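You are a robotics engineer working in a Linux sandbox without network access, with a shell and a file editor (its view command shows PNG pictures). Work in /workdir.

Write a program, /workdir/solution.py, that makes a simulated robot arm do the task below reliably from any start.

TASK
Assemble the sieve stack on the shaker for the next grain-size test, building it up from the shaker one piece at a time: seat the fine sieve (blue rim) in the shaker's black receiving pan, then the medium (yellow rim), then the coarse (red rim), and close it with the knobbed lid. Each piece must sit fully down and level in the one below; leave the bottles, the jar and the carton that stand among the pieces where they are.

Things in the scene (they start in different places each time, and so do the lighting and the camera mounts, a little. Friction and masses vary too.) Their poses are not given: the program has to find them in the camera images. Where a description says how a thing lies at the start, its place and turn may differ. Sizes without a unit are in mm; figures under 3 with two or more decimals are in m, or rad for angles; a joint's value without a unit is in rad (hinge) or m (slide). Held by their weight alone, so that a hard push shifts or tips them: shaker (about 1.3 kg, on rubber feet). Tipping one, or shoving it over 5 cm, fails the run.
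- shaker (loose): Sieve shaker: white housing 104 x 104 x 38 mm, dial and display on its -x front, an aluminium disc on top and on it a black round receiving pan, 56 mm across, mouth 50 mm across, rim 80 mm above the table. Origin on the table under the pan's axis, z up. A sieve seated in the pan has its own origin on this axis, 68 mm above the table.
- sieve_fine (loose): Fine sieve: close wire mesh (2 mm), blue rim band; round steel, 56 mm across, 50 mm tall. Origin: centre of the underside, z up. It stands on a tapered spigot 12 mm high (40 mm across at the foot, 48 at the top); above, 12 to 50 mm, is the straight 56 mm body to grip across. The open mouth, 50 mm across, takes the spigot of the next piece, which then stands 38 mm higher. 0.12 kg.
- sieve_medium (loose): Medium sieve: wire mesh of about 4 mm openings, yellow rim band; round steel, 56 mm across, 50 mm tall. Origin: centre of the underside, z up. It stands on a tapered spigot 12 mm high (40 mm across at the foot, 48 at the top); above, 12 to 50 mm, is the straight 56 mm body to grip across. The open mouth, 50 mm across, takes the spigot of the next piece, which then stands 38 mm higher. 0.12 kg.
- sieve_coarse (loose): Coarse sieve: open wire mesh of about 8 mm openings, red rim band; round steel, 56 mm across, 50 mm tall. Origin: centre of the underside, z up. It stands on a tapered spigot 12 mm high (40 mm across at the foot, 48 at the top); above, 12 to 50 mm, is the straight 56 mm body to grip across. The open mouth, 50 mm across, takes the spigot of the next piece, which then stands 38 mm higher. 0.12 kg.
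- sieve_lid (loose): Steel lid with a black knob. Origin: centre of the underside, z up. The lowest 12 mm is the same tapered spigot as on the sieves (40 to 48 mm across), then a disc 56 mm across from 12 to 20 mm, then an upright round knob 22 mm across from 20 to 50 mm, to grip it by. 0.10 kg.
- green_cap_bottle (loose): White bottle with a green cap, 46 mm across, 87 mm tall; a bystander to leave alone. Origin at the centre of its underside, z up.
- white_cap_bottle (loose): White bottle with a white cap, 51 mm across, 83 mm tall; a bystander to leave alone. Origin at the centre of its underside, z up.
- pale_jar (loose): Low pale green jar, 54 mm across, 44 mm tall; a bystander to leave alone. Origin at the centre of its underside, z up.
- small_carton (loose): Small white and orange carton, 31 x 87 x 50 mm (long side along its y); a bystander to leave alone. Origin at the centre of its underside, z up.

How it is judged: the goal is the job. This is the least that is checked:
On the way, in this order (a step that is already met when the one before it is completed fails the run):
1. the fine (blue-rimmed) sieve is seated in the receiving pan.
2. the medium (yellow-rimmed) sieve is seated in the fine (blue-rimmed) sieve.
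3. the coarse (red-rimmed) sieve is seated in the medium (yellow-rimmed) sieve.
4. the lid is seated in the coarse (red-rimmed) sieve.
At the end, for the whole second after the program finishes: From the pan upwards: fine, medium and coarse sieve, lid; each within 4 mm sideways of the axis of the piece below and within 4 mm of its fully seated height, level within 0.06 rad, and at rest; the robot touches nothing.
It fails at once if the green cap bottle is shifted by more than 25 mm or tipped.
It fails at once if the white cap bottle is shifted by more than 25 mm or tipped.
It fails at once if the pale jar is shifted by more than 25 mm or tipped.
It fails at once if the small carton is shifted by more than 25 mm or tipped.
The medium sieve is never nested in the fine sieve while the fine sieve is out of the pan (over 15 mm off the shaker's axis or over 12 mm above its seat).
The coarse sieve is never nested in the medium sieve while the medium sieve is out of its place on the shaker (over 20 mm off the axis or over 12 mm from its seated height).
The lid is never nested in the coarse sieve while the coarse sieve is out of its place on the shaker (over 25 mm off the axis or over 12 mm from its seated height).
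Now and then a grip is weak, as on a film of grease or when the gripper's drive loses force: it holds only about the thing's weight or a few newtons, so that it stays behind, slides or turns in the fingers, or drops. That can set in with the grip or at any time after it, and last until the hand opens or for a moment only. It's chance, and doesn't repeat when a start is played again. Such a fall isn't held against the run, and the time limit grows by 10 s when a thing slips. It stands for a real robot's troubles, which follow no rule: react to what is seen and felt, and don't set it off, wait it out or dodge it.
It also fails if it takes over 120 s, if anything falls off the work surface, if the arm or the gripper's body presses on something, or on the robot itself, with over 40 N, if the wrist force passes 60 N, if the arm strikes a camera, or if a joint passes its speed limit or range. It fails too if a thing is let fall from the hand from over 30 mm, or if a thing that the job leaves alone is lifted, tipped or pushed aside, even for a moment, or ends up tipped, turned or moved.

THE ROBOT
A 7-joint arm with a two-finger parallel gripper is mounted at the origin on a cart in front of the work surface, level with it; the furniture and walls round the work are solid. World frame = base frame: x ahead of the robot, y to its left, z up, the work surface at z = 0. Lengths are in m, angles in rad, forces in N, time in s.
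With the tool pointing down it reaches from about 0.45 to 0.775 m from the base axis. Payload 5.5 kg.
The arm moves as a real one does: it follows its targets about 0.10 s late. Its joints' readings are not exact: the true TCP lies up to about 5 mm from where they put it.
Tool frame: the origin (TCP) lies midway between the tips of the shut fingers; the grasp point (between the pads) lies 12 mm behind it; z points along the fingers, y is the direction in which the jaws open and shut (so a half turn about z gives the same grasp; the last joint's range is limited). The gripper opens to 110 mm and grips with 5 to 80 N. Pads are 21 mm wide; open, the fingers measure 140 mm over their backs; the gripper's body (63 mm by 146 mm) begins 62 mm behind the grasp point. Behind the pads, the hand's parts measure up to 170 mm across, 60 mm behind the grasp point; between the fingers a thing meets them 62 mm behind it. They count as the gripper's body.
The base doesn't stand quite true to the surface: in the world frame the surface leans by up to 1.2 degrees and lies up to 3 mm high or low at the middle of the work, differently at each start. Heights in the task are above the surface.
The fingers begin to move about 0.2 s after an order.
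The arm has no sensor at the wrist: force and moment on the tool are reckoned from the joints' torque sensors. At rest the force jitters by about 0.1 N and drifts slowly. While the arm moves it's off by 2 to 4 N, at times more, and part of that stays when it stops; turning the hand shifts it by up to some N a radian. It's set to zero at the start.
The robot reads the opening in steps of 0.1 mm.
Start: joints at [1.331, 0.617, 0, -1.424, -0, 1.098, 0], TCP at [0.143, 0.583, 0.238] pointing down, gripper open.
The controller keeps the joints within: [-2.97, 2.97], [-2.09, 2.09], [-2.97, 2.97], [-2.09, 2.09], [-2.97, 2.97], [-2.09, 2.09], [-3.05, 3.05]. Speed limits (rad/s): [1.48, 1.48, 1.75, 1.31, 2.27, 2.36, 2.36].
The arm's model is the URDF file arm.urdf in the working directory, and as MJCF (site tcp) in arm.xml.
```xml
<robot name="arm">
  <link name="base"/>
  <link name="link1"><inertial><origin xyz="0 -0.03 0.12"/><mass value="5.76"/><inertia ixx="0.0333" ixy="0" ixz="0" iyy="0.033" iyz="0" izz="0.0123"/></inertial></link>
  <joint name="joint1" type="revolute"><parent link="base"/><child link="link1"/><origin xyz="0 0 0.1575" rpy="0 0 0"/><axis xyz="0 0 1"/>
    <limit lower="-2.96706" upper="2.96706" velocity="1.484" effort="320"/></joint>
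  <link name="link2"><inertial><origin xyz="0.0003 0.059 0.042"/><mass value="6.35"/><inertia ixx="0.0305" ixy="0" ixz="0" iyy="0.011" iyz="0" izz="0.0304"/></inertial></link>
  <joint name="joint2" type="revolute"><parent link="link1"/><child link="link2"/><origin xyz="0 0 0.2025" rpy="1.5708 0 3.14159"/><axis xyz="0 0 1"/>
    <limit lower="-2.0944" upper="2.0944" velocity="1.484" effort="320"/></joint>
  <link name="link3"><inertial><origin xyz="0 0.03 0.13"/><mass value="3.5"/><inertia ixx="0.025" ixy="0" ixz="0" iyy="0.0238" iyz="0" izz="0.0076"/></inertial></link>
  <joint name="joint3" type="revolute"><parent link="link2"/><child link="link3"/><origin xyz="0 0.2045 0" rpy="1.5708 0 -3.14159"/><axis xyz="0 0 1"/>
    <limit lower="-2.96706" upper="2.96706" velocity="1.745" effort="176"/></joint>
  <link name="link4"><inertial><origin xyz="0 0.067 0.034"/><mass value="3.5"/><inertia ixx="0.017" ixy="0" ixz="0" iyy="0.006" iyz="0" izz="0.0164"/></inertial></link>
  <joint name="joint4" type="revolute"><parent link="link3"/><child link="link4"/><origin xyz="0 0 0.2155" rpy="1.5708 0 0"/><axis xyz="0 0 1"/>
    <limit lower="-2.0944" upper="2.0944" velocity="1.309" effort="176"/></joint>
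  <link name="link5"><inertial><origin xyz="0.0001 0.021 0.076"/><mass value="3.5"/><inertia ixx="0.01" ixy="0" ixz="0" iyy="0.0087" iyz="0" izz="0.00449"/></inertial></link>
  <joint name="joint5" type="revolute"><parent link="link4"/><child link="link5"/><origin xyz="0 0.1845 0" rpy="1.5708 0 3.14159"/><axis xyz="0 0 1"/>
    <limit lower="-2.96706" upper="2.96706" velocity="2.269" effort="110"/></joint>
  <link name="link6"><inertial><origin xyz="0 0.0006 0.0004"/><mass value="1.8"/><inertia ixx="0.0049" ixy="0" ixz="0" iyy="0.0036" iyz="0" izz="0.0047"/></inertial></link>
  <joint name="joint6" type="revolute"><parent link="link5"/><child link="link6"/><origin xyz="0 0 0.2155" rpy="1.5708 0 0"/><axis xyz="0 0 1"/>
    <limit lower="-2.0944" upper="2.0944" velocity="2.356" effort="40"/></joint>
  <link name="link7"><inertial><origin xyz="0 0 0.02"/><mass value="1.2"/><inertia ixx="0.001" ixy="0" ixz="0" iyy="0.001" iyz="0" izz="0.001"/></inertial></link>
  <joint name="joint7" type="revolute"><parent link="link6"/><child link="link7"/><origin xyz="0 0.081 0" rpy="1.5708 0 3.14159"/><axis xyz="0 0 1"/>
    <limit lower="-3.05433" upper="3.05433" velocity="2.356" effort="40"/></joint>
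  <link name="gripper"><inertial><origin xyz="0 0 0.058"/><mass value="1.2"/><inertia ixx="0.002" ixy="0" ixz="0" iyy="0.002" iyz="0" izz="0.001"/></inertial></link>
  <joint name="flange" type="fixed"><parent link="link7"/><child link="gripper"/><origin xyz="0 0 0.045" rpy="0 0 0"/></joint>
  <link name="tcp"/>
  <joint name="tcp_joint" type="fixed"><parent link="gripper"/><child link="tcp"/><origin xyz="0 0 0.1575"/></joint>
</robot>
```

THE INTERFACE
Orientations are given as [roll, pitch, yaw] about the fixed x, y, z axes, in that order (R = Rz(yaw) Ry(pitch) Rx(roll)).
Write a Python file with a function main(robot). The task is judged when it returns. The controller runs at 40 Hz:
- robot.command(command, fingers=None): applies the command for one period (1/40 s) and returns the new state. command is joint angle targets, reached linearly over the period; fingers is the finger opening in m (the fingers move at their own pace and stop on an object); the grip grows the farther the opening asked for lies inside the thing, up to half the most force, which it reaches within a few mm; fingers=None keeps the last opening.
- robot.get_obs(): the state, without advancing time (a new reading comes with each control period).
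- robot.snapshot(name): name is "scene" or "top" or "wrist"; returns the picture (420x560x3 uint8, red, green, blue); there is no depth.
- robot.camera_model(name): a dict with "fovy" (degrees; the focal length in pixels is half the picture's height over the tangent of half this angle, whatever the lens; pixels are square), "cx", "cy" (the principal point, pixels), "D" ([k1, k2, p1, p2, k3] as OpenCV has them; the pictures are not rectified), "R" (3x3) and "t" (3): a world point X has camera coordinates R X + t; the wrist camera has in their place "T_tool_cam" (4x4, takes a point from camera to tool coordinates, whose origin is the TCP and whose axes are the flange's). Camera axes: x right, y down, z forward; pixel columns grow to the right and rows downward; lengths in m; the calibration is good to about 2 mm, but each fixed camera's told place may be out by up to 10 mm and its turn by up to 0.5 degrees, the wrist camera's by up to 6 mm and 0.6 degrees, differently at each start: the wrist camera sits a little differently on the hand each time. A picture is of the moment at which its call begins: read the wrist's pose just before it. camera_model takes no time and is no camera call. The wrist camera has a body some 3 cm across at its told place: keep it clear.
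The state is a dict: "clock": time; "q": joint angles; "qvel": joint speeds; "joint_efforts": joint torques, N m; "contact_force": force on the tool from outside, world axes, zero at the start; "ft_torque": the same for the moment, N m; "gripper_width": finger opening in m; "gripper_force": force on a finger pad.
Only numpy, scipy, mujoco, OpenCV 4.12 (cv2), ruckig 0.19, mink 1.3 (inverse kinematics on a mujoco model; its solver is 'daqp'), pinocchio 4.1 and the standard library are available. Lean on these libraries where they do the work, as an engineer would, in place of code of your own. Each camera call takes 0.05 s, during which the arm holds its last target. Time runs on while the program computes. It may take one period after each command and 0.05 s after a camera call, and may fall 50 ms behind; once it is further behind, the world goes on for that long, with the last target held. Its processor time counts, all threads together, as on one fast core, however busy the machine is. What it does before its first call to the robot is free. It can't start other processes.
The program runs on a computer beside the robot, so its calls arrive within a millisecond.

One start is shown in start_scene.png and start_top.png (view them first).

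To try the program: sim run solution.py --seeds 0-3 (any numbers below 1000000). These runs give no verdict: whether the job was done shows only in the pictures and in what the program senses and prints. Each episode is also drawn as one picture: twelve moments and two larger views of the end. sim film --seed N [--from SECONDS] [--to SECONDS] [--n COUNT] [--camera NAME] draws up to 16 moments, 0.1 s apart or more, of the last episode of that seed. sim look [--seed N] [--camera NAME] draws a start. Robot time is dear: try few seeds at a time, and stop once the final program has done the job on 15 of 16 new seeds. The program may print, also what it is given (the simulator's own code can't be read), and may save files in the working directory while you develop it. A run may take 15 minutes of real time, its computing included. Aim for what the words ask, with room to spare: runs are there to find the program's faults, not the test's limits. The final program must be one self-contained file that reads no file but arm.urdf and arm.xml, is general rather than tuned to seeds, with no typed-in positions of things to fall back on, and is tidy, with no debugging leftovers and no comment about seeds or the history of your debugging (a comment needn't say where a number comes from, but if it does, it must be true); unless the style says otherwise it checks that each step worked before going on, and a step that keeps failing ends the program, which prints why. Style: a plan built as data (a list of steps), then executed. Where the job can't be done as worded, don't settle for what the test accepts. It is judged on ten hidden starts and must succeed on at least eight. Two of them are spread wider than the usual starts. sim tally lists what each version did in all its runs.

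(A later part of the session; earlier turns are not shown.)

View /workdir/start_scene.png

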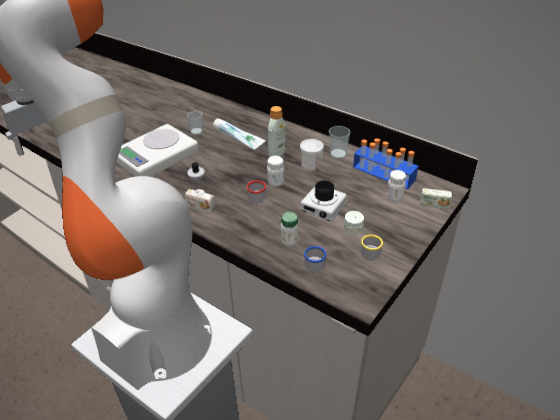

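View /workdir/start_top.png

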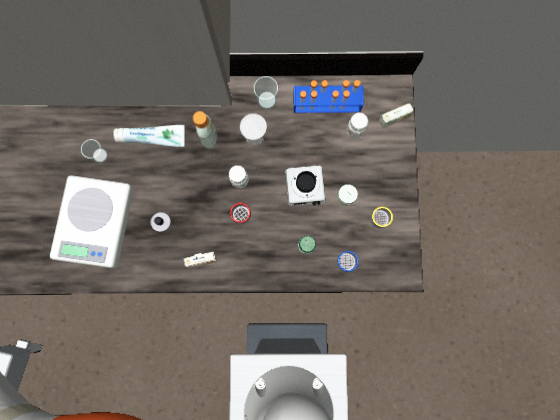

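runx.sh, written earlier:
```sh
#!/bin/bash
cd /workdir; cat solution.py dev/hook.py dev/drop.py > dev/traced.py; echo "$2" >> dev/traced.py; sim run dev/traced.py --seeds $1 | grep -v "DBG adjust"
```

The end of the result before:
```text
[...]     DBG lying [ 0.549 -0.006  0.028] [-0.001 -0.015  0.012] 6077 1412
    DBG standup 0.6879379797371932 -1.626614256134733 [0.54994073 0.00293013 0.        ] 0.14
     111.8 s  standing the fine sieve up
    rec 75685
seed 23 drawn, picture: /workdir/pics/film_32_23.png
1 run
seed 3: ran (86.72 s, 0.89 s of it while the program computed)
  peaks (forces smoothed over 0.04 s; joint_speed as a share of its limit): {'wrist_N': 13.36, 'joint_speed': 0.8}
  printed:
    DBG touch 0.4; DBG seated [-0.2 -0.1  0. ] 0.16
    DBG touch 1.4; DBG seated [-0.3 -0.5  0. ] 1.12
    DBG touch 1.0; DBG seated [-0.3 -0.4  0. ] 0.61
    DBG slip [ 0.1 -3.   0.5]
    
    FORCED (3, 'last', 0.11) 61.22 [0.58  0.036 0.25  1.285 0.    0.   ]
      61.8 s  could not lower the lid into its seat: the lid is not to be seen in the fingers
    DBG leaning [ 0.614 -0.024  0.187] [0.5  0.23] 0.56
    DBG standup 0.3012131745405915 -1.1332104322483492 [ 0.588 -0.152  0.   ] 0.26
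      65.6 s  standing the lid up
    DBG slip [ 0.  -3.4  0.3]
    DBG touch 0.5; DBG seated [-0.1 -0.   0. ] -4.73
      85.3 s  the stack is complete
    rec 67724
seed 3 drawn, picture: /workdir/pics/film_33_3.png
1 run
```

```bash
cd /workdir; python3 -c "
from dev.rp import *
r=load(75685);i=[k for k,s in enumerate(r['snap']) if 57<s[1]['clock']<64 or 97<s[1]['clock']<100];snaps(r,0,0) if 0 else montage([r['snap'][k][2] for k in i],4,.7);print([round(r['snap'][k][1]['clock'],1) for k in i])"
sed -i 's/pose(s + .05 \* UP, h, leaning(h, -1.15 if part is LID else -0.95))/pose(s + .075 * UP, h, leaning(h, -1.6 if part is LID else -0.95))/; s/for s in sp\[ob.value_at(fl, sp\[:, :2\]) < .03\]\[::3\]:/for s, ang in product(sp[ob.value_at(fl, sp[:, :2]) < .03][::3], (ang, -ang)):/' dev/drop.py; cp dev/m.png dev/m2.png; dev/runx.sh 23 '_tip([(3,1.5)])'
```

View /workdir/dev/m2.png

```text
[58.7, 59.7, 61.6, 63.9, 97.5, 99.5]
seed 23: stopped at 30.14 s: the arm or the gripper's body pressed on something with over 40 N (gripper body/arm wrist3 on green_cap_bottle_c1) (30.14 s, 0.58 s of it while the program computed)
  peaks (forces smoothed over 0.04 s; joint_speed as a share of its limit): {'wrist_N': 66.27, 'joint_speed': 0.79}
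  printed:
    rec 75685
seed 23 drawn, picture: /workdir/pics/film_34_23.png
1 run
```

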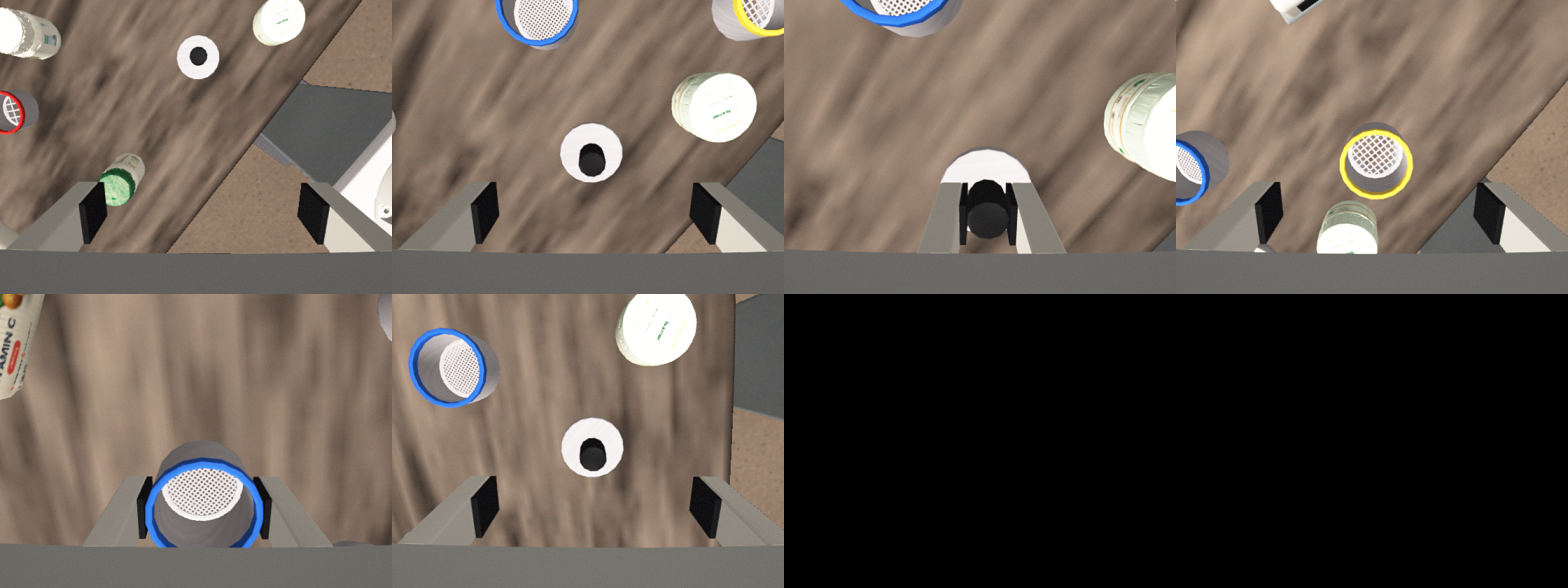

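```bash
cd /workdir; python3 - <<'E'
from dev.ed import *
between('''        opening = part.grip_width + JAW_ROOM
        grasp = self.place''','''        self.grip_width, self.as_gripped = arm.state''','''        grasp = self.place[part] + part.grip_height * UP
        heading = self.best_heading(grasp, part.grip_width + JAW_ROOM, part)
        view = self.look_down_on(self.place[part], part.top, heading, 0.055)
        sighting = self.sight_near(view, part, self.place[part], 0.02)
        if not sighting:
            raise StepFailed(f"the {part.name} is not where it was")
        self.place[part] = sighting.position
        grasp = pose(sighting.position + part.grip_height * UP, heading)
        height = self.obstacles().passing_height(arm.pose, grasp, FULL_OPEN)
        self.travel(at_height(grasp, max(height, arm.pose[2])))
        self.close_on(grasp, part.grip_width, 0.06)
''')
rep('''        arm.opening = width + JAW_ROOM
        arm.move(at_height(grasp, arm.pose[2]))
''','''        arm.opening = width + JAW_ROOM
        arm.wait(0.2 if arm.pose[2] > grasp[2] + 0.07 else 0.4)      # the fingers narrow first
''')
save()
s=open('dev/drop.py').read()
s=s.replace('''        job.pick(part)
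        ob =''','''        g = job.place[part]; ob = job.obstacles(part)
        for h0 in azimuth(g) + np.array([1.5, -1.5, 1, -1, 0, 2, -2]):
            gp = pose(g + .034 * UP, h0, leaning(h0, .55))
            if ob.clear([gp], hand_points(.04)) and arm.can_follow([at_height(gp, .2), gp]): break
        else: raise GiveUp("harness")
        job.travel(pose((*g[:2], .2), h0)); arm.move(at_height(gp, .2)); job.close_on(gp, .022, .03)
        ob =''').replace("-1.6 if part is LID","-1.1 if part is LID").replace("s + .075 * UP","s + .04 * UP").replace('''p]): break
        arm.move(at_height(p''','''p]): break
        else: raise GiveUp("harness2")
        arm.move(at_height(p''')
open('dev/drop.py','w').write(s)
E
dev/runx.sh 23 '_tip([(3,1.5)])'; python3 -c "
from dev.rp import *
r=load(75685);snaps(r,19,n=4)"
```

View /workdir/dev/m.png

```text
seed 23: ran (53.13 s, 0.55 s of it while the program computed)
  peaks (forces smoothed over 0.04 s; joint_speed as a share of its limit): {'wrist_N': 4.95, 'joint_speed': 0.8}
  printed:
      35.4 s  tipped
    DBG lying [0.537 0.121 0.028] [ 0.002 -0.018 -0.013] 2060 663
    DBG lying [0.335 0.09  0.028] [-0.005 -0.012 -0.013] 1620 161
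    DBG lying [0.537 0.121 0.028] [ 0.003 -0.019 -0.013] 2999 909
    DBG standup 0.8174899338396318 1.7031335661375535 [0.53031452 0.11353896 0.        ] 0.14
      36.7 s  standing the lid up
    DBG slip [ 0.1 -3.   0.3]
      50.8 s  picked again
      51.8 s  the stack is complete
    rec 75685
seed 23 drawn, picture: /workdir/pics/film_35_23.png
1 run
```

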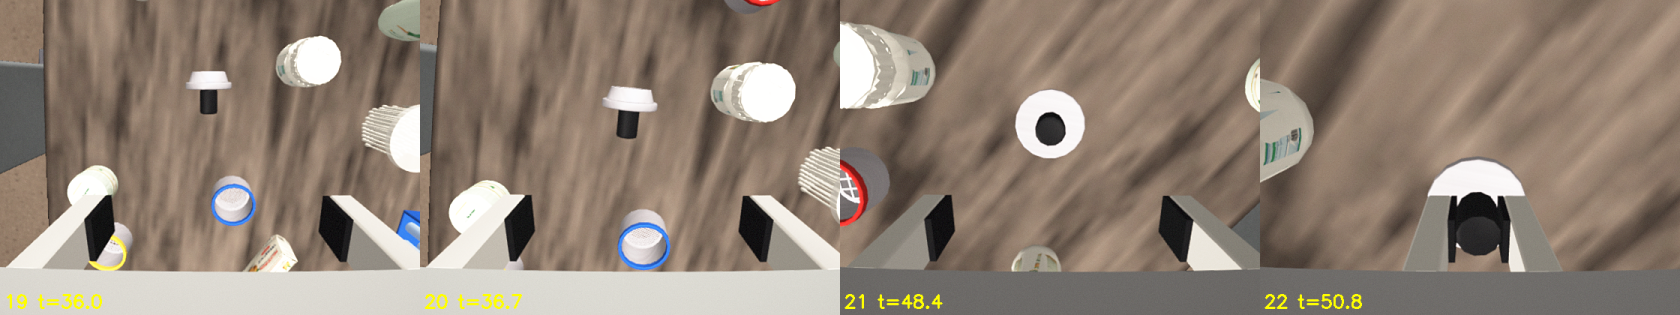

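```bash
cd /workdir/dev; cat > t7.py <<'E'
from rp import *
import glob,io,contextlib,collections
log=[];rf=S.robust_fit
def spy(*a):
    x,k=rf(*a);log.append((x,k,a[0](x)));return x,k
S.robust_fit=spy
res=collections.defaultdict(list)
for fn in sorted(glob.glob('data/r_*.pkl')):
    r=pickle.load(open(fn,'rb'))
    if len(r['snap'])<30: continue
    F=Fake(r);j=S.Assembler(F,kin);kin.offset=np.zeros(7);j.wrist.mount=r['mount'];j.arm.bench=r['bench']
    for n,o,im in r['snap'][14:]:
        if o['gripper_width']<.1: continue
        v=S.View(cv2.remap(im,*j.wrist.maps,1),o['q']);cam=j.camera_frame(v)
        for k,p in enumerate(S.PARTS):
            for z in {0,0 if k==0 else .03+.038*k}:
                for px in S.outlines(v.image,p.colour):
                    if p.colour=='black' and not S.on_bright_metal(v.image,px): continue
                    log.clear();s=S.fit_upright(v,j.wrist.rays(px),cam,p,z)
                    if log and len(px)>58:
                        x,kp,e=log[0]
                        if np.linalg.norm(x[:2]-cam[:2,3])<.08 and abs(x[2]-p.oversize)<.009 and cam[2,3]-z<.33: res[p.name,z>0].append((kp.mean(),x[2]*1e3,np.percentile(abs(e),85)*1e3,s is not None))
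for k,v in res.items():
    v=np.array(v);print(k,len(v),'kept',np.sort(v[:,0])[:6].round(2),'over',v[:,1].min().round(1),v[:,1].max().round(1),'p85',np.sort(v[:,2])[-4:].round(1),'rej',(v[:,3]==0).sum())
E
python3 t7.py
```

```text
('pan', False) 27 kept [0.91 0.91 0.91 0.91 0.91 0.92] over -5.7 -2.8 p85 [1.2 1.2 1.3 1.3] rej 0
('lid', True) 34 kept [0.91 0.91 0.91 0.92 0.92 0.94] over -8.8 0.6 p85 [1.6 1.7 1.7 1.7] rej 0
('fine sieve', True) 13 kept [0.97 0.98 0.98 0.98 0.98 0.98] over -1.1 1.2 p85 [1.2 1.2 1.3 1.5] rej 0
('medium sieve', False) 14 kept [1. 1. 1. 1. 1. 1.] over 0.2 2.1 p85 [1.  1.1 1.1 1.1] rej 0
('medium sieve', True) 11 kept [0.98 0.98 0.98 0.98 0.98 0.98] over -0.2 1.6 p85 [1.3 1.3 1.5 1.6] rej 0
('coarse sieve', False) 12 kept [1. 1. 1. 1. 1. 1.] over -0.2 1.7 p85 [1.  1.  1.1 1.3] rej 0
('coarse sieve', True) 9 kept [1. 1. 1. 1. 1. 1.] over -1.0 1.1 p85 [1.2 1.3 1.3 1.4] rej 0
('lid', False) 13 kept [0.7  0.73 0.75 0.77 0.78 0.81] over -6.3 -3.8 p85 [2.9 2.9 3.1 3.1] rej 0
('fine sieve', False) 10 kept [1. 1. 1. 1. 1. 1.] over -0.1 1.9 p85 [0.9 0.9 1.  1. ] rej 0
```

```bash
cd /workdir/dev; cat > t8.py <<'E'
from rp import *
import glob
from scipy.optimize import least_squares
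D=[]
for fn in sorted(glob.glob('data/r_*.pkl')):
    r=pickle.load(open(fn,'rb'))
    if len(r['snap'])<30: continue
    F=Fake(r);j=S.Assembler(F,kin);kin.offset=np.zeros(7);j.wrist.mount=r['mount'];j.arm.bench=r['bench']
    for n,o,im in r['snap'][14:]:
        if o['gripper_width']<.1: continue
        v=S.View(cv2.remap(im,*j.wrist.maps,1),o['q']);cam=j.camera_frame(v)
        for px in S.outlines(v.image,'black'):
            if S.on_bright_metal(v.image,px):
                s=S.fit_upright(v,j.wrist.rays(px),cam,S.LID,0)
                if s and cam[2,3]<.3: c=cam.copy();c[:3,3]-=s.position;D.append((j.wrist.rays(px),c,v.image,px))
for rays,c,_,_ in D[:14]:
    def e(x):
        T=c.copy();T[:2,3]-=x[:2];return S.outline_errors(rays,T,(x[2],x[3],.05))
    f=least_squares(e,[0,0,.011,.02]);print((f.x*1e3).round(1),(f.fun.std()*1e3).round(2),(c[:3,3]*1e3).round())
ims=[]
for _,_,im,px in D[:4]:
    x,y=px.mean(0).astype(int)-45;c=cv2.resize(im[y:y+90,x:x+90],None,fx=5,fy=5,interpolation=0)
    for p in px: cv2.circle(c,tuple(((p-(x,y)+.5)*5).astype(int).tolist()),2,(255,0,0),-1)
    ims.append(c)
montage(ims,4,1)
E
python3 t8.py
```

View /workdir/dev/m.png

```text
[ 0.5 -0.7 10.3 24. ] 1.05 [  78. -120.  289.]
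[ 0.7 -0.1 10.2 27.1] 0.55 [ 71. -12. 275.]
[-0.2  0.6 10.1 26.2] 0.66 [-14.  67. 246.]
[-0.2 -0.7 10.1 26.7] 0.67 [-20. -64. 239.]
[ 0.4 -0.4 10.  26.8] 0.56 [ 43. -43. 248.]
[ 0.6  0.4 10.1 27.2] 0.57 [ 58.  35. 274.]
[ 0.2  0.6 10.2 26.7] 0.68 [ 14.  64. 241.]
[ 0.4 -0.6 10.2 26.6] 0.65 [ 47. -58. 241.]
[ 0.3  0.6 10.2 26.5] 0.66 [ 33.  58. 242.]
[ 0.3  0.6 10.2 26.8] 0.6 [ 33.  58. 242.]
[ 0.4  0.5 10.1 26.7] 0.51 [ 44.  51. 265.]
[-0.4  0.6 10.1 26.7] 0.67 [-30.  59. 253.]
[-0.3  0.6 10.1 26.5] 0.59 [-30.  59. 253.]
```

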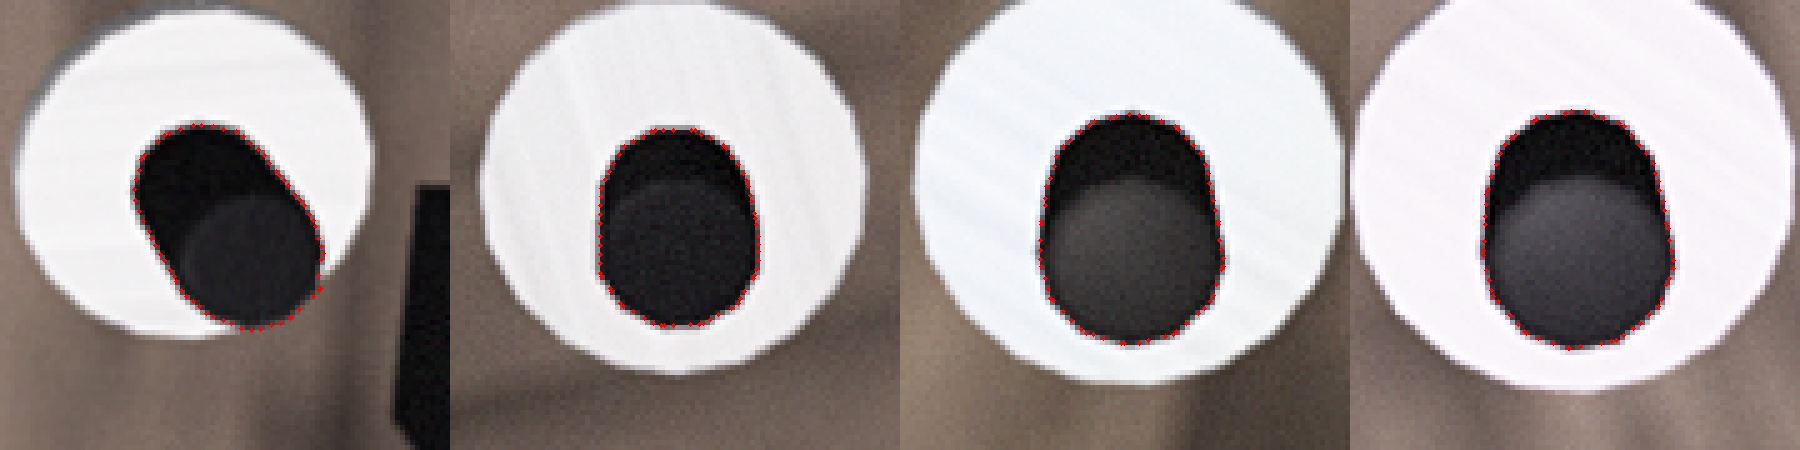

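```bash
cd /workdir; sed -i 's/(0.011, 0.020, 0.050), 0.022/(0.011, 0.026, 0.050), 0.022/; s/cylinder: tuple       # radius, bottom and top of that cylinder/cylinder: tuple       # its radius, bottom and top as it shows in the pictures/' solution.py; cd dev; python3 t7.py | grep lid; cat > t9.py <<'E'
from rp import *
import glob,io,contextlib
ims=[]
for key in (46003,2904,17245,67724,75685):
    r0=load(key);base=None;row=[]
    for name,g,gam in (('id',(1,1,1),1),('dark',(.65,)*3,1),('bright',(1.25,)*3,1),('warm',(1.08,1,.88),1),('cool',(.9,1,1.1),1),('green',(.96,1.05,.96),1),('flat',(1,1,1),.8)):
        r=dict(r0);r['snap']=[(n,o,(255*(im/255.)**gam*g).clip(0,255).astype(np.uint8)) for n,o,im in r0['snap'][:19]]
        kin.offset=np.zeros(7);j=S.Assembler(Fake(r),kin)
        try:
            with contextlib.redirect_stdout(io.StringIO()): j.survey();j.calibrate()
        except Exception as e: print(key,name,'FAIL',e);row.append(np.zeros((435,720,3),np.uint8));continue
        P=np.array([j.place[p] for p in S.PARTS]);base=P if base is None else base
        print(key,name,[len(j.sightings[p]) for p in S.PARTS],(abs(P-base).max()*1e3).round(1),end=' | ');row.append(hm(j.clutter))
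    print();ims+=row
montage(ims,7,.38)
E
python3 t9.py
```

View /workdir/dev/m.png

```bash
cd /workdir; cat solution.py | sed -n 1,520p
```

```bash
cd /workdir; cat solution.py | sed -n '521,$p' | head -330
```

```bash
cd /workdir; cat solution.py | sed -n '851,$p'
```

```text
('lid', True) 34 kept [0.91 0.91 0.91 0.92 0.92 0.94] over -8.8 0.6 p85 [1.1 1.1 1.1 1.2] rej 0
('lid', False) 13 kept [1. 1. 1. 1. 1. 1.] over -4.9 -3.2 p85 [1. 1. 1. 1.] rej 0
46003 id [7, 3, 3, 3, 3] 0.0 | 46003 dark [7, 3, 3, 3, 3] 0.0 | 46003 bright [7, 3, 3, 3, 3] 0.1 | 46003 warm [7, 3, 3, 3, 3] 0.1 | 46003 cool [7, 3, 1, 3, 3] 0.8 | 46003 green [7, 3, 3, 3, 3] 0.1 | 46003 flat [7, 3, 3, 3, 3] 0.1 | 
2904 id [6, 4, 4, 3, 3] 0.0 | 2904 dark [6, 4, 4, 3, 3] 0.0 | 2904 bright [6, 4, 4, 3, 3] 0.0 | 2904 warm [6, 4, 4, 3, 4] 0.2 | 2904 cool [6, 4, 4, 3, 3] 0.2 | 2904 green [6, 4, 4, 3, 3] 0.1 | 2904 flat [6, 4, 4, 3, 4] 0.3 | 
17245 id [6, 4, 2, 4, 4] 0.0 | 17245 dark [6, 4, 2, 4, 4] 0.1 | 17245 bright [7, 4, 2, 4, 4] 0.2 | 17245 warm [7, 4, 2, 4, 4] 0.2 | 17245 cool FAIL the medium sieve is not to be seen
17245 green [6, 4, 2, 4, 4] 0.1 | 17245 flat [7, 4, 2, 4, 4] 0.2 | 
67724 id [8, 4, 4, 4, 3] 0.0 | 67724 dark [8, 4, 4, 4, 3] 0.0 | 67724 bright [8, 4, 4, 4, 3] 0.1 | 67724 warm [8, 4, 4, 4, 3] 0.1 | 67724 cool [8, 4, 3, 4, 3] 0.2 | 67724 green [8, 4, 4, 4, 3] 0.1 | 67724 flat [8, 4, 4, 4, 3] 0.1 | 
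75685 id [6, 4, 3, 4, 3] 0.0 | 75685 dark [6, 4, 3, 4, 3] 0.1 | 75685 bright [7, 4, 3, 4, 4] 0.4 | 75685 warm [7, 4, 3, 4, 4] 0.4 | 75685 cool [6, 4, 3, 4, 4] 0.2 | 75685 green [6, 4, 3, 4, 3] 0.1 | 75685 flat [7, 4, 3, 4, 3] 0.4 |
```

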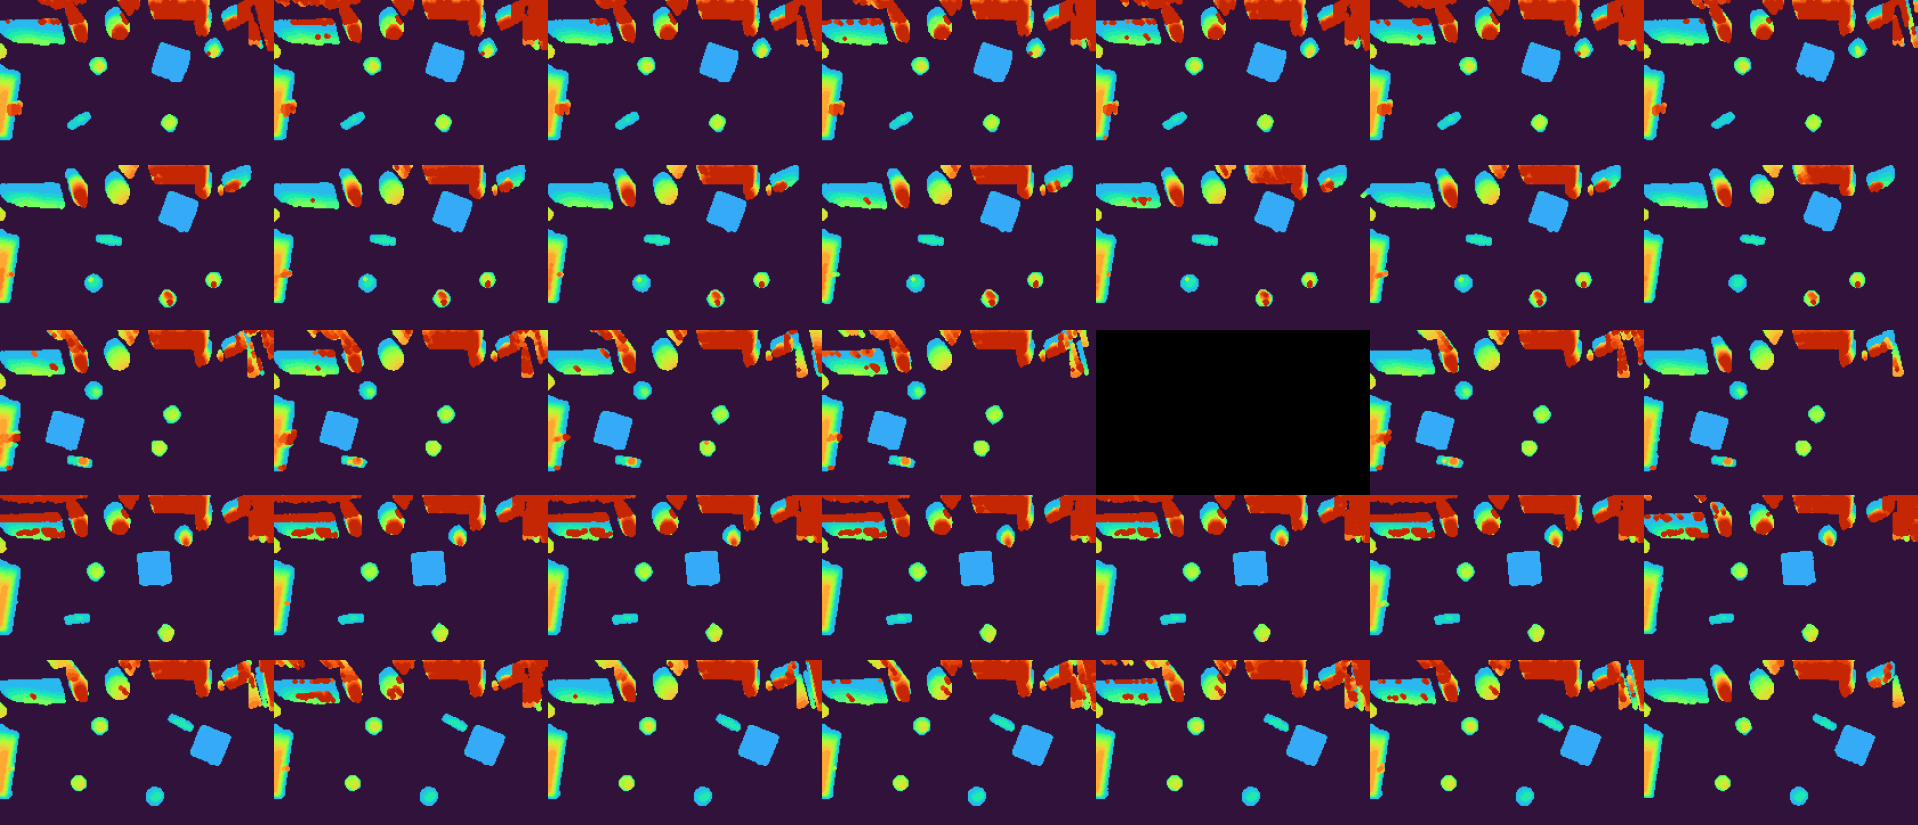

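```text
"""Build the sieve stack on the shaker: fine, medium and coarse sieve, then the lid.

The wrist camera scans the bench. Outlines of the round parts, fitted over all views, give
their places, the camera's true mount and the lean of the bench; the bare bench seen in the
pictures gives a height map of everything else. From then on all poses are in the bench frame
(z = 0 on the surface). The job is the list PLAN at the end of this file.
"""
from collections import Counter
from dataclasses import dataclass
from itertools import islice, product

import cv2
import mink
import mujoco
import numpy as np
from ruckig import ControlInterface, InputParameter, OutputParameter, Result, Ruckig, RuckigError
from scipy.interpolate import CubicSpline
from scipy.optimize import least_squares
from scipy.spatial.transform import Rotation

cv2.setNumThreads(1)

DT = 1 / 40
JOINT_RANGE = np.array([2.97, 2.09, 2.97, 2.09, 2.97, 2.09, 3.05])
JOINT_SPEED = np.array([1.48, 1.48, 1.75, 1.31, 2.27, 2.36, 2.36])
WIDTH, HEIGHT = 560, 420
UPPER_PICTURE = np.s_[:240:4, ::4]      # of the wrist camera: clear of the hand
FULL_OPEN = 0.11
CEILING = 0.26        # highest TCP: keeps the arm under the wall cabinet
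RADIUS = 0.028        # of the sieves, the lid and the pan
SPIGOT = 0.012
LID_LYING = np.pi / 2 + np.arctan2(0.017, 0.030)    # its tilt when resting on disc and knob
REACH = (0.425, 0.75)  # for free moves with the hand pointing down
WRIST_TURN = 2.85     # either way from the camera facing outward
STANDOFF = 0.135      # from the pan's axis: where a carried piece is raised
SLIP_LIMIT = np.array([0.002, 0.003, 0.07])     # tool x, slide, turn
JAW_ROOM = 0.016      # how much wider than a piece the fingers open
SEATED_WITHIN = 0.0025
TALLEST_BYSTANDER = 0.09
RETRIES = 4
UP = np.array([0.0, 0.0, 1.0])


@dataclass(frozen=True)
class Part:
    """A round part, recognised by the outline of one coloured cylinder on its axis."""
    name: str
    colour: str
    cylinder: tuple       # its radius, bottom and top as it shows in the pictures
    grip_width: float = 0.0
    grip_height: float = 0.0   # of the fingertips over the part's origin

    @property
    def top(self):
        return self.cylinder[2]

    @property
    def oversize(self):
        """Angle by which the outline looks too wide: bright metal bleeds into black."""
        return -0.0045 if self.colour == "black" else 0.001


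PAN = Part("pan", "black", (RADIUS, 0.044, 0.080))
FINE = Part("fine sieve", "blue", (RADIUS, 0.045, 0.050), 0.056, 0.024)
MEDIUM = Part("medium sieve", "yellow", (RADIUS, 0.045, 0.050), 0.056, 0.024)
COARSE = Part("coarse sieve", "red", (RADIUS, 0.045, 0.050), 0.056, 0.024)
LID = Part("lid", "black", (0.011, 0.026, 0.050), 0.022, 0.026)
PIECES = (FINE, MEDIUM, COARSE, LID)
PARTS = (PAN, *PIECES)


@dataclass
class Fallen:
    """How a piece lies or leans, and where to grip it."""
    middle: np.ndarray    # the point on its axis to grip at
    grip: float           # that point's distance from the piece's origin
    width: float          # the piece's width there
    heading: float        # of its top end
    tilt: float           # of its axis from the vertical


class StepFailed(Exception):
    """A step did not work; the message says why."""


class Unreachable(StepFailed):
    """The arm cannot take that pose."""


class GiveUp(Exception):
    """Trying again would not help."""


# ---------------------------------------------------------------- geometry

def transform(position, rotvec=(0, 0, 0)):
    T = np.eye(4)
    T[:3, :3] = Rotation.from_rotvec(rotvec).as_matrix()
    T[:3, 3] = position
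    return T


def apply(T, points):
    return points @ T[:3, :3].T + T[:3, 3]


def wrap(angle):
    return (angle + np.pi) % (2 * np.pi) - np.pi


def direction(heading):
    return np.array([np.cos(heading), np.sin(heading), 0.0])


def azimuth(position):
    return np.arctan2(position[1], position[0])


def pose(position, heading, tilt=(0.0, 0.0)):
    """Hand pose: TCP position, heading of the camera's side, and tilt about bench x and y."""
    return np.array([*position, heading, *tilt], float)


def leaning(heading, angle):
    """The tilt that leans the vertical by `angle` towards `heading`."""
    return angle * direction(heading + np.pi / 2)[:2]


def tilted_up(tilt):
    return Rotation.from_rotvec((*tilt, 0)).apply(UP)


def at_height(p, z):
    return np.array([p[0], p[1], z, *p[3:]])


# One slanting view in from the left end, then two arcs with the hand turned opposite ways.
SCAN = [pose((0.47, 0.47, 0.25), np.pi / 2, (-0.35, 0))]
SCAN += [pose(reach * direction(angle) + 0.25 * UP, angle + turn)
         for reach, turn, sweep in ((0.50, np.pi / 2, np.linspace(0.66, -0.62, 6)),
                                    (0.68, -np.pi / 2, np.linspace(-0.38, 0.60, 6)))
         for angle in sweep]


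def between(start, goal, share):
    """A point on the line between two poses, bent outward where it would pass too near the base."""
    point = start + share * (goal - start)
    start_reach, goal_reach, reach = (np.linalg.norm(p[..., :2], axis=-1, keepdims=True)
                                      for p in (start, goal, point))
    least = np.minimum(np.minimum(start_reach, goal_reach), REACH[0])
    point[..., :2] *= np.maximum(least / reach, 1)
    return point


def hand_frame(p):
    return (transform(p[:3], (p[4], p[5], 0)) @ transform((0, 0, 0), (0, 0, p[3]))
            @ np.diag([-1.0, 1, -1, 1]))


def held_frame(part, slip):
    """A held piece's frame in the tool frame; it may have shifted and turned between the pads."""
    x, slide, turn = slip
    return (transform((x, 0, slide - 0.012), (0, turn, 0))
            @ transform((0, 0, part.grip_height + 0.012)) @ np.diag([-1.0, 1, -1, 1]))


def hand_boxes(opening):
    """The hand as (low corner, high corner) boxes in the tool frame."""
    inner = opening / 2
    boxes = [((-0.032, -0.073, -0.16), (0.032, 0.073, -0.074)),
             ((-0.088, -0.020, -0.16), (-0.032, 0.025, -0.117))]
    for half_x, back, z0, z1 in ((0.011, 0.015, -0.04, 0.002), (0.014, 0.022, -0.06, -0.04),
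                                 (0.016, 0.030, -0.08, -0.06)):
        boxes.append(((-half_x, inner, z0), (half_x, inner + back, z1)))
        boxes.append(((-half_x, -inner - back, z0), (half_x, -inner, z1)))
    return np.array(boxes)


def hand_points(opening):
    """Points throughout the hand and the wrist behind it, in the tool frame."""
    wrist = [((-0.05, -0.05, -0.23), (0.05, 0.05, -0.16)),
             ((-0.07, -0.07, -0.34), (0.07, 0.07, -0.23))]
    grids = [np.meshgrid(*[np.linspace(a, b, int((b - a) / 0.016) + 2) for a, b in zip(*box)])
             for box in [*hand_boxes(opening), *wrist]]
    return np.vstack([np.stack(grid, -1).reshape(-1, 3) for grid in grids])


# ---------------------------------------------------------------- arm

class Kinematics:
    def __init__(self):
        model = mujoco.MjModel.from_xml_path("arm.xml")
        self.config = mink.Configuration(model)
        self.reach = mink.FrameTask("tcp", "site", position_cost=1.0, orientation_cost=0.3,
                                    lm_damping=1e-3)
        self.elbow_up = mink.PostureTask(model, cost=np.array([0, 0, 0.02, 0, 0, 0, 0]))
        self.elbow_up.set_target(np.zeros(7))
        self.offset = np.zeros(7)     # true joint angles minus their readings

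    def forward(self, q):
        self.config.update(q + self.offset)
        return self.config.get_transform_frame_to_world("tcp", "site").as_matrix()

    def inverse(self, T, q):
        self.config.update(q + self.offset)
        self.reach.set_target(mink.SE3.from_matrix(T))
        for _ in range(20):
            dq = mink.solve_ik(self.config, [self.reach, self.elbow_up], 1.0, "daqp", damping=1e-7)
            self.config.integrate_inplace(dq, 1.0)
            if np.abs(dq).max() < 1e-3:
                break
        q = self.config.q - self.offset
        if (np.abs(self.reach.compute_error(self.config)).max() > 1e-3
                or np.any(np.abs(q) > JOINT_RANGE - 0.01)):
            raise Unreachable(f"{T[:3, 3].round(3)} is out of the arm's reach")
        return q


class Arm:
    """Straight-line hand moves in the bench frame, and the gripper."""

    def __init__(self, robot, kinematics):
        self.robot, self.kin = robot, kinematics
        self.state = robot.get_obs()
        self.q = self.state["q"].copy()
        self.opening = FULL_OPEN
        self.bench = np.eye(4)
        T = self.kin.forward(self.q)
        self.pose = pose(T[:3, 3], np.arctan2(-T[1, 0], -T[0, 0]))

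    def tick(self):
        self.state = self.robot.command(self.q, self.opening)

    def wait(self, seconds):
        for _ in range(round(seconds / DT)):
            self.tick()

    def settle(self):
        for _ in range(20):
            self.tick()
            if np.abs(self.state["qvel"]).max() < 0.006:
                break

    def joint_path(self, start, goal, q):
        length = max(np.linalg.norm((goal - start)[:3]), 0.1 * np.linalg.norm((goal - start)[3:]))
        shares = np.linspace(0, 1, int(length / 0.03) + 3)
        path = [q]
        for share in shares[1:]:
            target = self.bench @ hand_frame(between(start, goal, share))
            path.append(self.kin.inverse(target, path[-1]))
        return CubicSpline(shares, path), max(length, 1e-4)

    def can_follow(self, poses):
        """Whether the hand can go through these poses without the joints having to swing round."""
        start, q = self.pose, self.q
        try:
            for goal in poses:
                path, length = self.joint_path(start, goal, q)
                if np.abs(path(np.linspace(0, 1, 30), 1)).max() > 25 * length:
                    return False
                start, q = goal, path(1.0)
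        except Unreachable:
            return False
        return True

    def move(self, goal, speed=0.5, accel=1.5, stop=None):
        """Go to the goal; returns False if stop() cut the move short."""
        start = self.pose
        if np.abs(goal - start).max() < 1e-4:
            return True
        path, length = self.joint_path(start, goal, self.q)
        effort = (np.abs(path(np.linspace(0, 1, 30), 1)) / JOINT_SPEED).max() + 1e-6
        profile, request, result = Ruckig(1, DT), InputParameter(1), OutputParameter(1)
        request.current_position, request.target_position = [0.0], [1.0]
        request.max_velocity = [min(speed / length, 0.8 / effort)]
        request.max_acceleration = [min(accel / length, 3.0 / effort)]
        request.max_jerk = [10.3 * request.max_acceleration[0]]
        status, stopped = Result.Working, False
        while status == Result.Working:
            try:
                status = profile.update(request, result)
            except RuckigError:     # limits that fall exactly between two kinds of profile
                request.max_jerk = [0.97 * request.max_jerk[0]]
                status = profile.update(request, result)
            result.pass_to_input(request)
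            share = min(result.new_position[0], 1.0)
            self.q, self.pose = path(share), between(start, goal, share)
            self.tick()
            if stop and not stopped and stop():
                if result.new_velocity[0] * length < 0.07:      # slow enough to halt at once
                    return False
                request.control_interface, stopped = ControlInterface.Velocity, True
        return not stopped

    def feel_down(self, goal, speed, limit):
        """Lower the hand to the goal; returns True if it met a force of `limit` before that."""
        start, lift = self.pose, [self.state["contact_force"][2]]

        def touched():
            lift.append(self.state["contact_force"][2])
            margin = 3.0 if len(lift) < 10 else 0.0     # setting off disturbs the reading
            return lift[-1] - np.median(lift[-20:]) > limit + margin

        if self.move(goal, speed, 0.6, touched):
            if not any(self.tick() or touched() for _ in range(4)):
                return False
        overrun = self.measured_frame()[2, 3] + 0.0002 - self.pose[2]
        self.move(self.pose + (start - goal) * overrun / max(start[2] - goal[2], 1e-3), 0.2, 3.0)
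        return True

    def measured_frame(self):
        return np.linalg.solve(self.bench, self.kin.forward(self.state["q"]))

    def set_fingers(self, opening):
        self.opening = opening
        self.wait(0.3)
        for _ in range(60):
            before = self.state["gripper_width"]
            self.wait(0.05)
            if abs(self.state["gripper_width"] - before) < 2e-4:
                break


# ---------------------------------------------------------------- pictures

class Camera:
    """Takes rectified pictures. The mount is in the tool frame (wrist) or the world frame."""

    def __init__(self, robot, name):
        model = robot.camera_model(name)
        focal = HEIGHT / 2 / np.tan(np.radians(model["fovy"]) / 2)
        self.robot, self.name = robot, name
        self.K = np.array([[focal, 0, model["cx"]], [0, focal, model["cy"]], [0, 0, 1]])
        self.maps = cv2.initUndistortRectifyMap(self.K, np.array(model["D"]), None, self.K,
                                                (WIDTH, HEIGHT), cv2.CV_32FC1)
        if name == "wrist":
            self.mount = np.array(model["T_tool_cam"])
        else:
            self.mount = np.linalg.inv(np.block([[model["R"], np.c_[model["t"]]], [0, 0, 0, 1]]))

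    def take(self):
        return cv2.remap(self.robot.snapshot(self.name), *self.maps, cv2.INTER_LINEAR)

    def rays(self, pixels):
        return np.c_[pixels, np.ones(len(pixels))] @ np.linalg.inv(self.K).T


@dataclass
class View:
    image: np.ndarray
    q: np.ndarray


def project(matrix, points):
    image = points @ matrix[:, :3].T + matrix[:, 3]
    return image[..., :2] / image[..., 2:]


def colour_score(image, colour):
    """Over 1 where the picture has that colour."""
    r, g, b = cv2.split(image.astype(np.float32))
    value = cv2.max(cv2.max(r, g), b)
    if colour == "black":
        white_nearby = cv2.dilate(cv2.min(cv2.min(r, g), b), np.ones((25, 25)))
        return 2 - value / (0.38 * white_nearby + 1)
    if colour == "blue":
        excess = (b - cv2.max(r, 0.8 * g)) / 0.2
    elif colour == "yellow":
        excess = (cv2.min(r, g) - b - 2 * (np.abs(r - 1.15 * g) - 0.15 * r).clip(0)) / 0.21
    else:
        excess = (r - cv2.max(g, b) - 1.5 * np.abs(g - b)) / 0.3
    return excess / (value + 40)


def outlines(image, colour):
    """Sub-pixel points on the outer outline of each patch of that colour."""
    score = colour_score(image, colour)
    _, labels, stats, _ = cv2.connectedComponentsWithStats((score > 1).astype(np.uint8))
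    for label in np.flatnonzero(stats[:, 4] > 80)[1:]:
        x, y, w, h, _ = stats[label]
        if not 18 < max(w, h) < 260 or min(x, y, WIDTH - x - w, HEIGHT - y - h) < 2:
            continue
        if colour != "black" and score[y + h // 2, x + w // 2] > 1:     # a rim is hollow
            continue
        window = np.s_[y - 2:y + h + 2, x - 2:x + w + 2]
        own = cv2.dilate((labels[window] == label).astype(np.uint8), np.ones((3, 3)))
        fine = cv2.resize(np.where(own, score[window], 0), None, fx=4, fy=4)
        contours, _ = cv2.findContours((fine > 1).astype(np.uint8), cv2.RETR_EXTERNAL,
                                       cv2.CHAIN_APPROX_NONE)
        points = (max(contours, key=len)[:, 0] + 0.5) / 4 - 0.5 + (x - 2, y - 2)
        offsets = points - (x + w / 2, y + h / 2)
        outermost = np.argsort(-np.linalg.norm(offsets, axis=1))
        sectors = np.arctan2(*offsets[outermost].T) // (np.pi / 32)
        yield points[outermost[np.unique(sectors, return_index=True)[1]]]


def lid_edge(image, matrix):
    """The edge of a held lid's disc on the camera's side; `matrix` projects the lid's frame."""
    seed, left, right = project(matrix, np.array([(0.017, 0, 0.02), (0.023, 0.016, 0.02),
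                                                  (0.023, -0.016, 0.02)])).astype(int).tolist()
    disc = np.zeros((HEIGHT + 2, WIDTH + 2), np.uint8)
    cv2.floodFill(cv2.blur(image, (3, 3)), disc, seed, 0, (16,) * 3, (16,) * 3,
                  cv2.FLOODFILL_MASK_ONLY | cv2.FLOODFILL_FIXED_RANGE | 4)
    disc = cv2.morphologyEx(disc[1:-1, 1:-1], cv2.MORPH_OPEN, np.ones((7, 7)))
    columns = np.arange(*sorted((left[0], right[0])), 2)
    if disc[:, columns].any(0).all():
        yield np.c_[columns, disc[:, columns].argmax(0) - 1.5]


def lying_shapes(image, part):
    """For each thing on bare bench that bears the part's colour: its pixels and the coloured ones."""
    solid = cv2.morphologyEx(1 - bench_mask(image, UPPER_PICTURE), cv2.MORPH_OPEN, np.ones((3, 3)))
    if part.colour == "black":
        marked = image.max(2) < 0.6 * np.median(image[UPPER_PICTURE].max(2))
    else:
        marked = colour_score(image, part.colour) > 1
    _, labels, stats, _ = cv2.connectedComponentsWithStats(
        cv2.morphologyEx(solid, cv2.MORPH_CLOSE, np.ones((5, 5))))
    for label in np.flatnonzero((stats[:, 4] > 1000) & (stats[:, 4] < 9000)):
        mark = np.argwhere((labels == label) & marked)[:, ::-1]
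        if 0.03 < len(mark) / stats[label, 4] < 0.45:
            yield np.argwhere(labels == label)[:, ::-1], mark


def on_bright_metal(image, pixels, share=0.75):
    """Whether at least that share of an outline borders on something brighter than the bench."""
    outward = pixels - pixels.mean(0)
    u, v = (pixels + 2.5 * outward / np.linalg.norm(outward, axis=1)[:, None]).round().astype(int).T
    around = image[v.clip(0, HEIGHT - 1), u.clip(0, WIDTH - 1)].min(1)
    return np.mean(around > 1.15 * np.median(image[UPPER_PICTURE][..., 2])) > share


def outline_offsets(rays, camera_in_part, cylinder):
    """For each ray, the (x, y) offset from the cylinder's axis where it passes closest."""
    _, bottom, top = cylinder
    rays, eye = rays @ camera_in_part[:3, :3].T, camera_in_part[:3, 3]
    slope = rays[:, :2] / rays[:, 2:]
    foot = eye[:2] + slope * (bottom - eye[2])
    rise = np.clip(-(foot * slope).sum(1) / ((slope ** 2).sum(1) + 1e-12), 0, top - bottom)
    return foot + slope * rise[:, None]


def outline_errors(rays, camera_in_part, cylinder):
    """The angle by which each ray passes outside the cylinder."""
    radius, _, top = cylinder
    miss = np.linalg.norm(outline_offsets(rays, camera_in_part, cylinder), axis=1) - radius
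    return miss / np.linalg.norm(camera_in_part[:3, 3] - top * UP)


def coverage(offsets):
    """Share of the full circle that the outline covers."""
    return len(np.unique(np.arctan2(offsets[:, 1], offsets[:, 0]) // (np.pi / 8))) / 16


@dataclass
class Sighting:
    view: View
    rays: np.ndarray
    position: np.ndarray
    oversize: float       # angle by which the outline looks too wide


def robust_fit(errors, start, tolerance=0.0025):
    """Least squares that sheds stray outline points; returns the fit and which points it kept."""
    x, weights = np.array(start, float), 1.0
    for scale in (4 * tolerance, 2 * tolerance, tolerance, tolerance):
        x = least_squares(lambda v: errors(v) * weights, x, method="lm", max_nfev=25, xtol=1e-5).x
        weights = 1 / (1 + (errors(x) / scale) ** 2)
    return x, np.abs(errors(x)) < tolerance


def fit_upright(view, rays, camera, part, z):
    """A Sighting of the part standing at height z, or None if this is not its outline."""
    radius, bottom, top = part.cylinder
    middle = z + (bottom + top) / 2
    hits = outline_offsets(rays, camera, (radius, middle, middle))
    centre = (hits.max(0) + hits.min(0)) / 2
    if not 0.7 < np.linalg.norm(hits - centre, axis=1).mean() / radius < 1.7:
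        return None

    def camera_in_part(x):
        T = camera.copy()
        T[:3, 3] -= (x[0], x[1], z)
        return T

    x, kept = robust_fit(lambda x: outline_errors(rays, camera_in_part(x), part.cylinder) - x[2],
                         [*centre, 0.0])
    covered = coverage(outline_offsets(rays[kept], camera_in_part(x), part.cylinder))
    if kept.mean() < 0.7 or covered < 0.8 or abs(x[2] - part.oversize) > 0.007:
        return None
    return Sighting(view, rays[kept], np.array([*x[:2], z]), x[2])


def fit_leaning(looks, part):
    """Origin and tilt of a part from (camera frame, outline rays) in several views, or None."""
    _, bottom, top = part.cylinder
    sights = [(camera[:3, 3], camera[:3, :3] @ (rays.max(0) + rays.min(0))) for camera, rays in looks]
    across = [np.eye(3) - np.outer(ray, ray) / (ray @ ray) for _, ray in sights]
    centre = np.linalg.solve(sum(across), sum(A @ eye for A, (eye, _) in zip(across, sights)))

    def origin(x):
        return x[:3] - (bottom + top) / 2 * tilted_up(x[3:])

    def errors(x):
        to_part = np.linalg.inv(transform(origin(x), (*x[3:], 0)))
        return np.concatenate([outline_errors(rays, to_part @ camera, part.cylinder) - part.oversize
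                               for camera, rays in looks])

    fits = [robust_fit(errors, [*centre, *leaning(a, 0.3)], 0.004) for a in np.arange(4) * np.pi / 2]
    x, kept = max(fits, key=lambda fit: fit[1].mean())
    print("DBG leaning", origin(x).round(3), x[3:].round(2), kept.mean().round(2))
    return (origin(x), x[3:]) if kept.mean() > 0.45 and np.linalg.norm(x[3:]) < 0.95 else None


def bench_mask(image, sample):
    """Where the picture has the colour that prevails in the region `sample`: the bare bench."""
    r, g, b = cv2.split(cv2.GaussianBlur(image, (0, 0), 1.0).astype(np.float32) + 5)
    warmth, tint = np.log(r / b), np.log(g * g / (r * b))
    warmth -= np.median(warmth[sample])
    tint -= np.median(tint[sample]) + 0.25 * np.maximum(warmth, 0)
```

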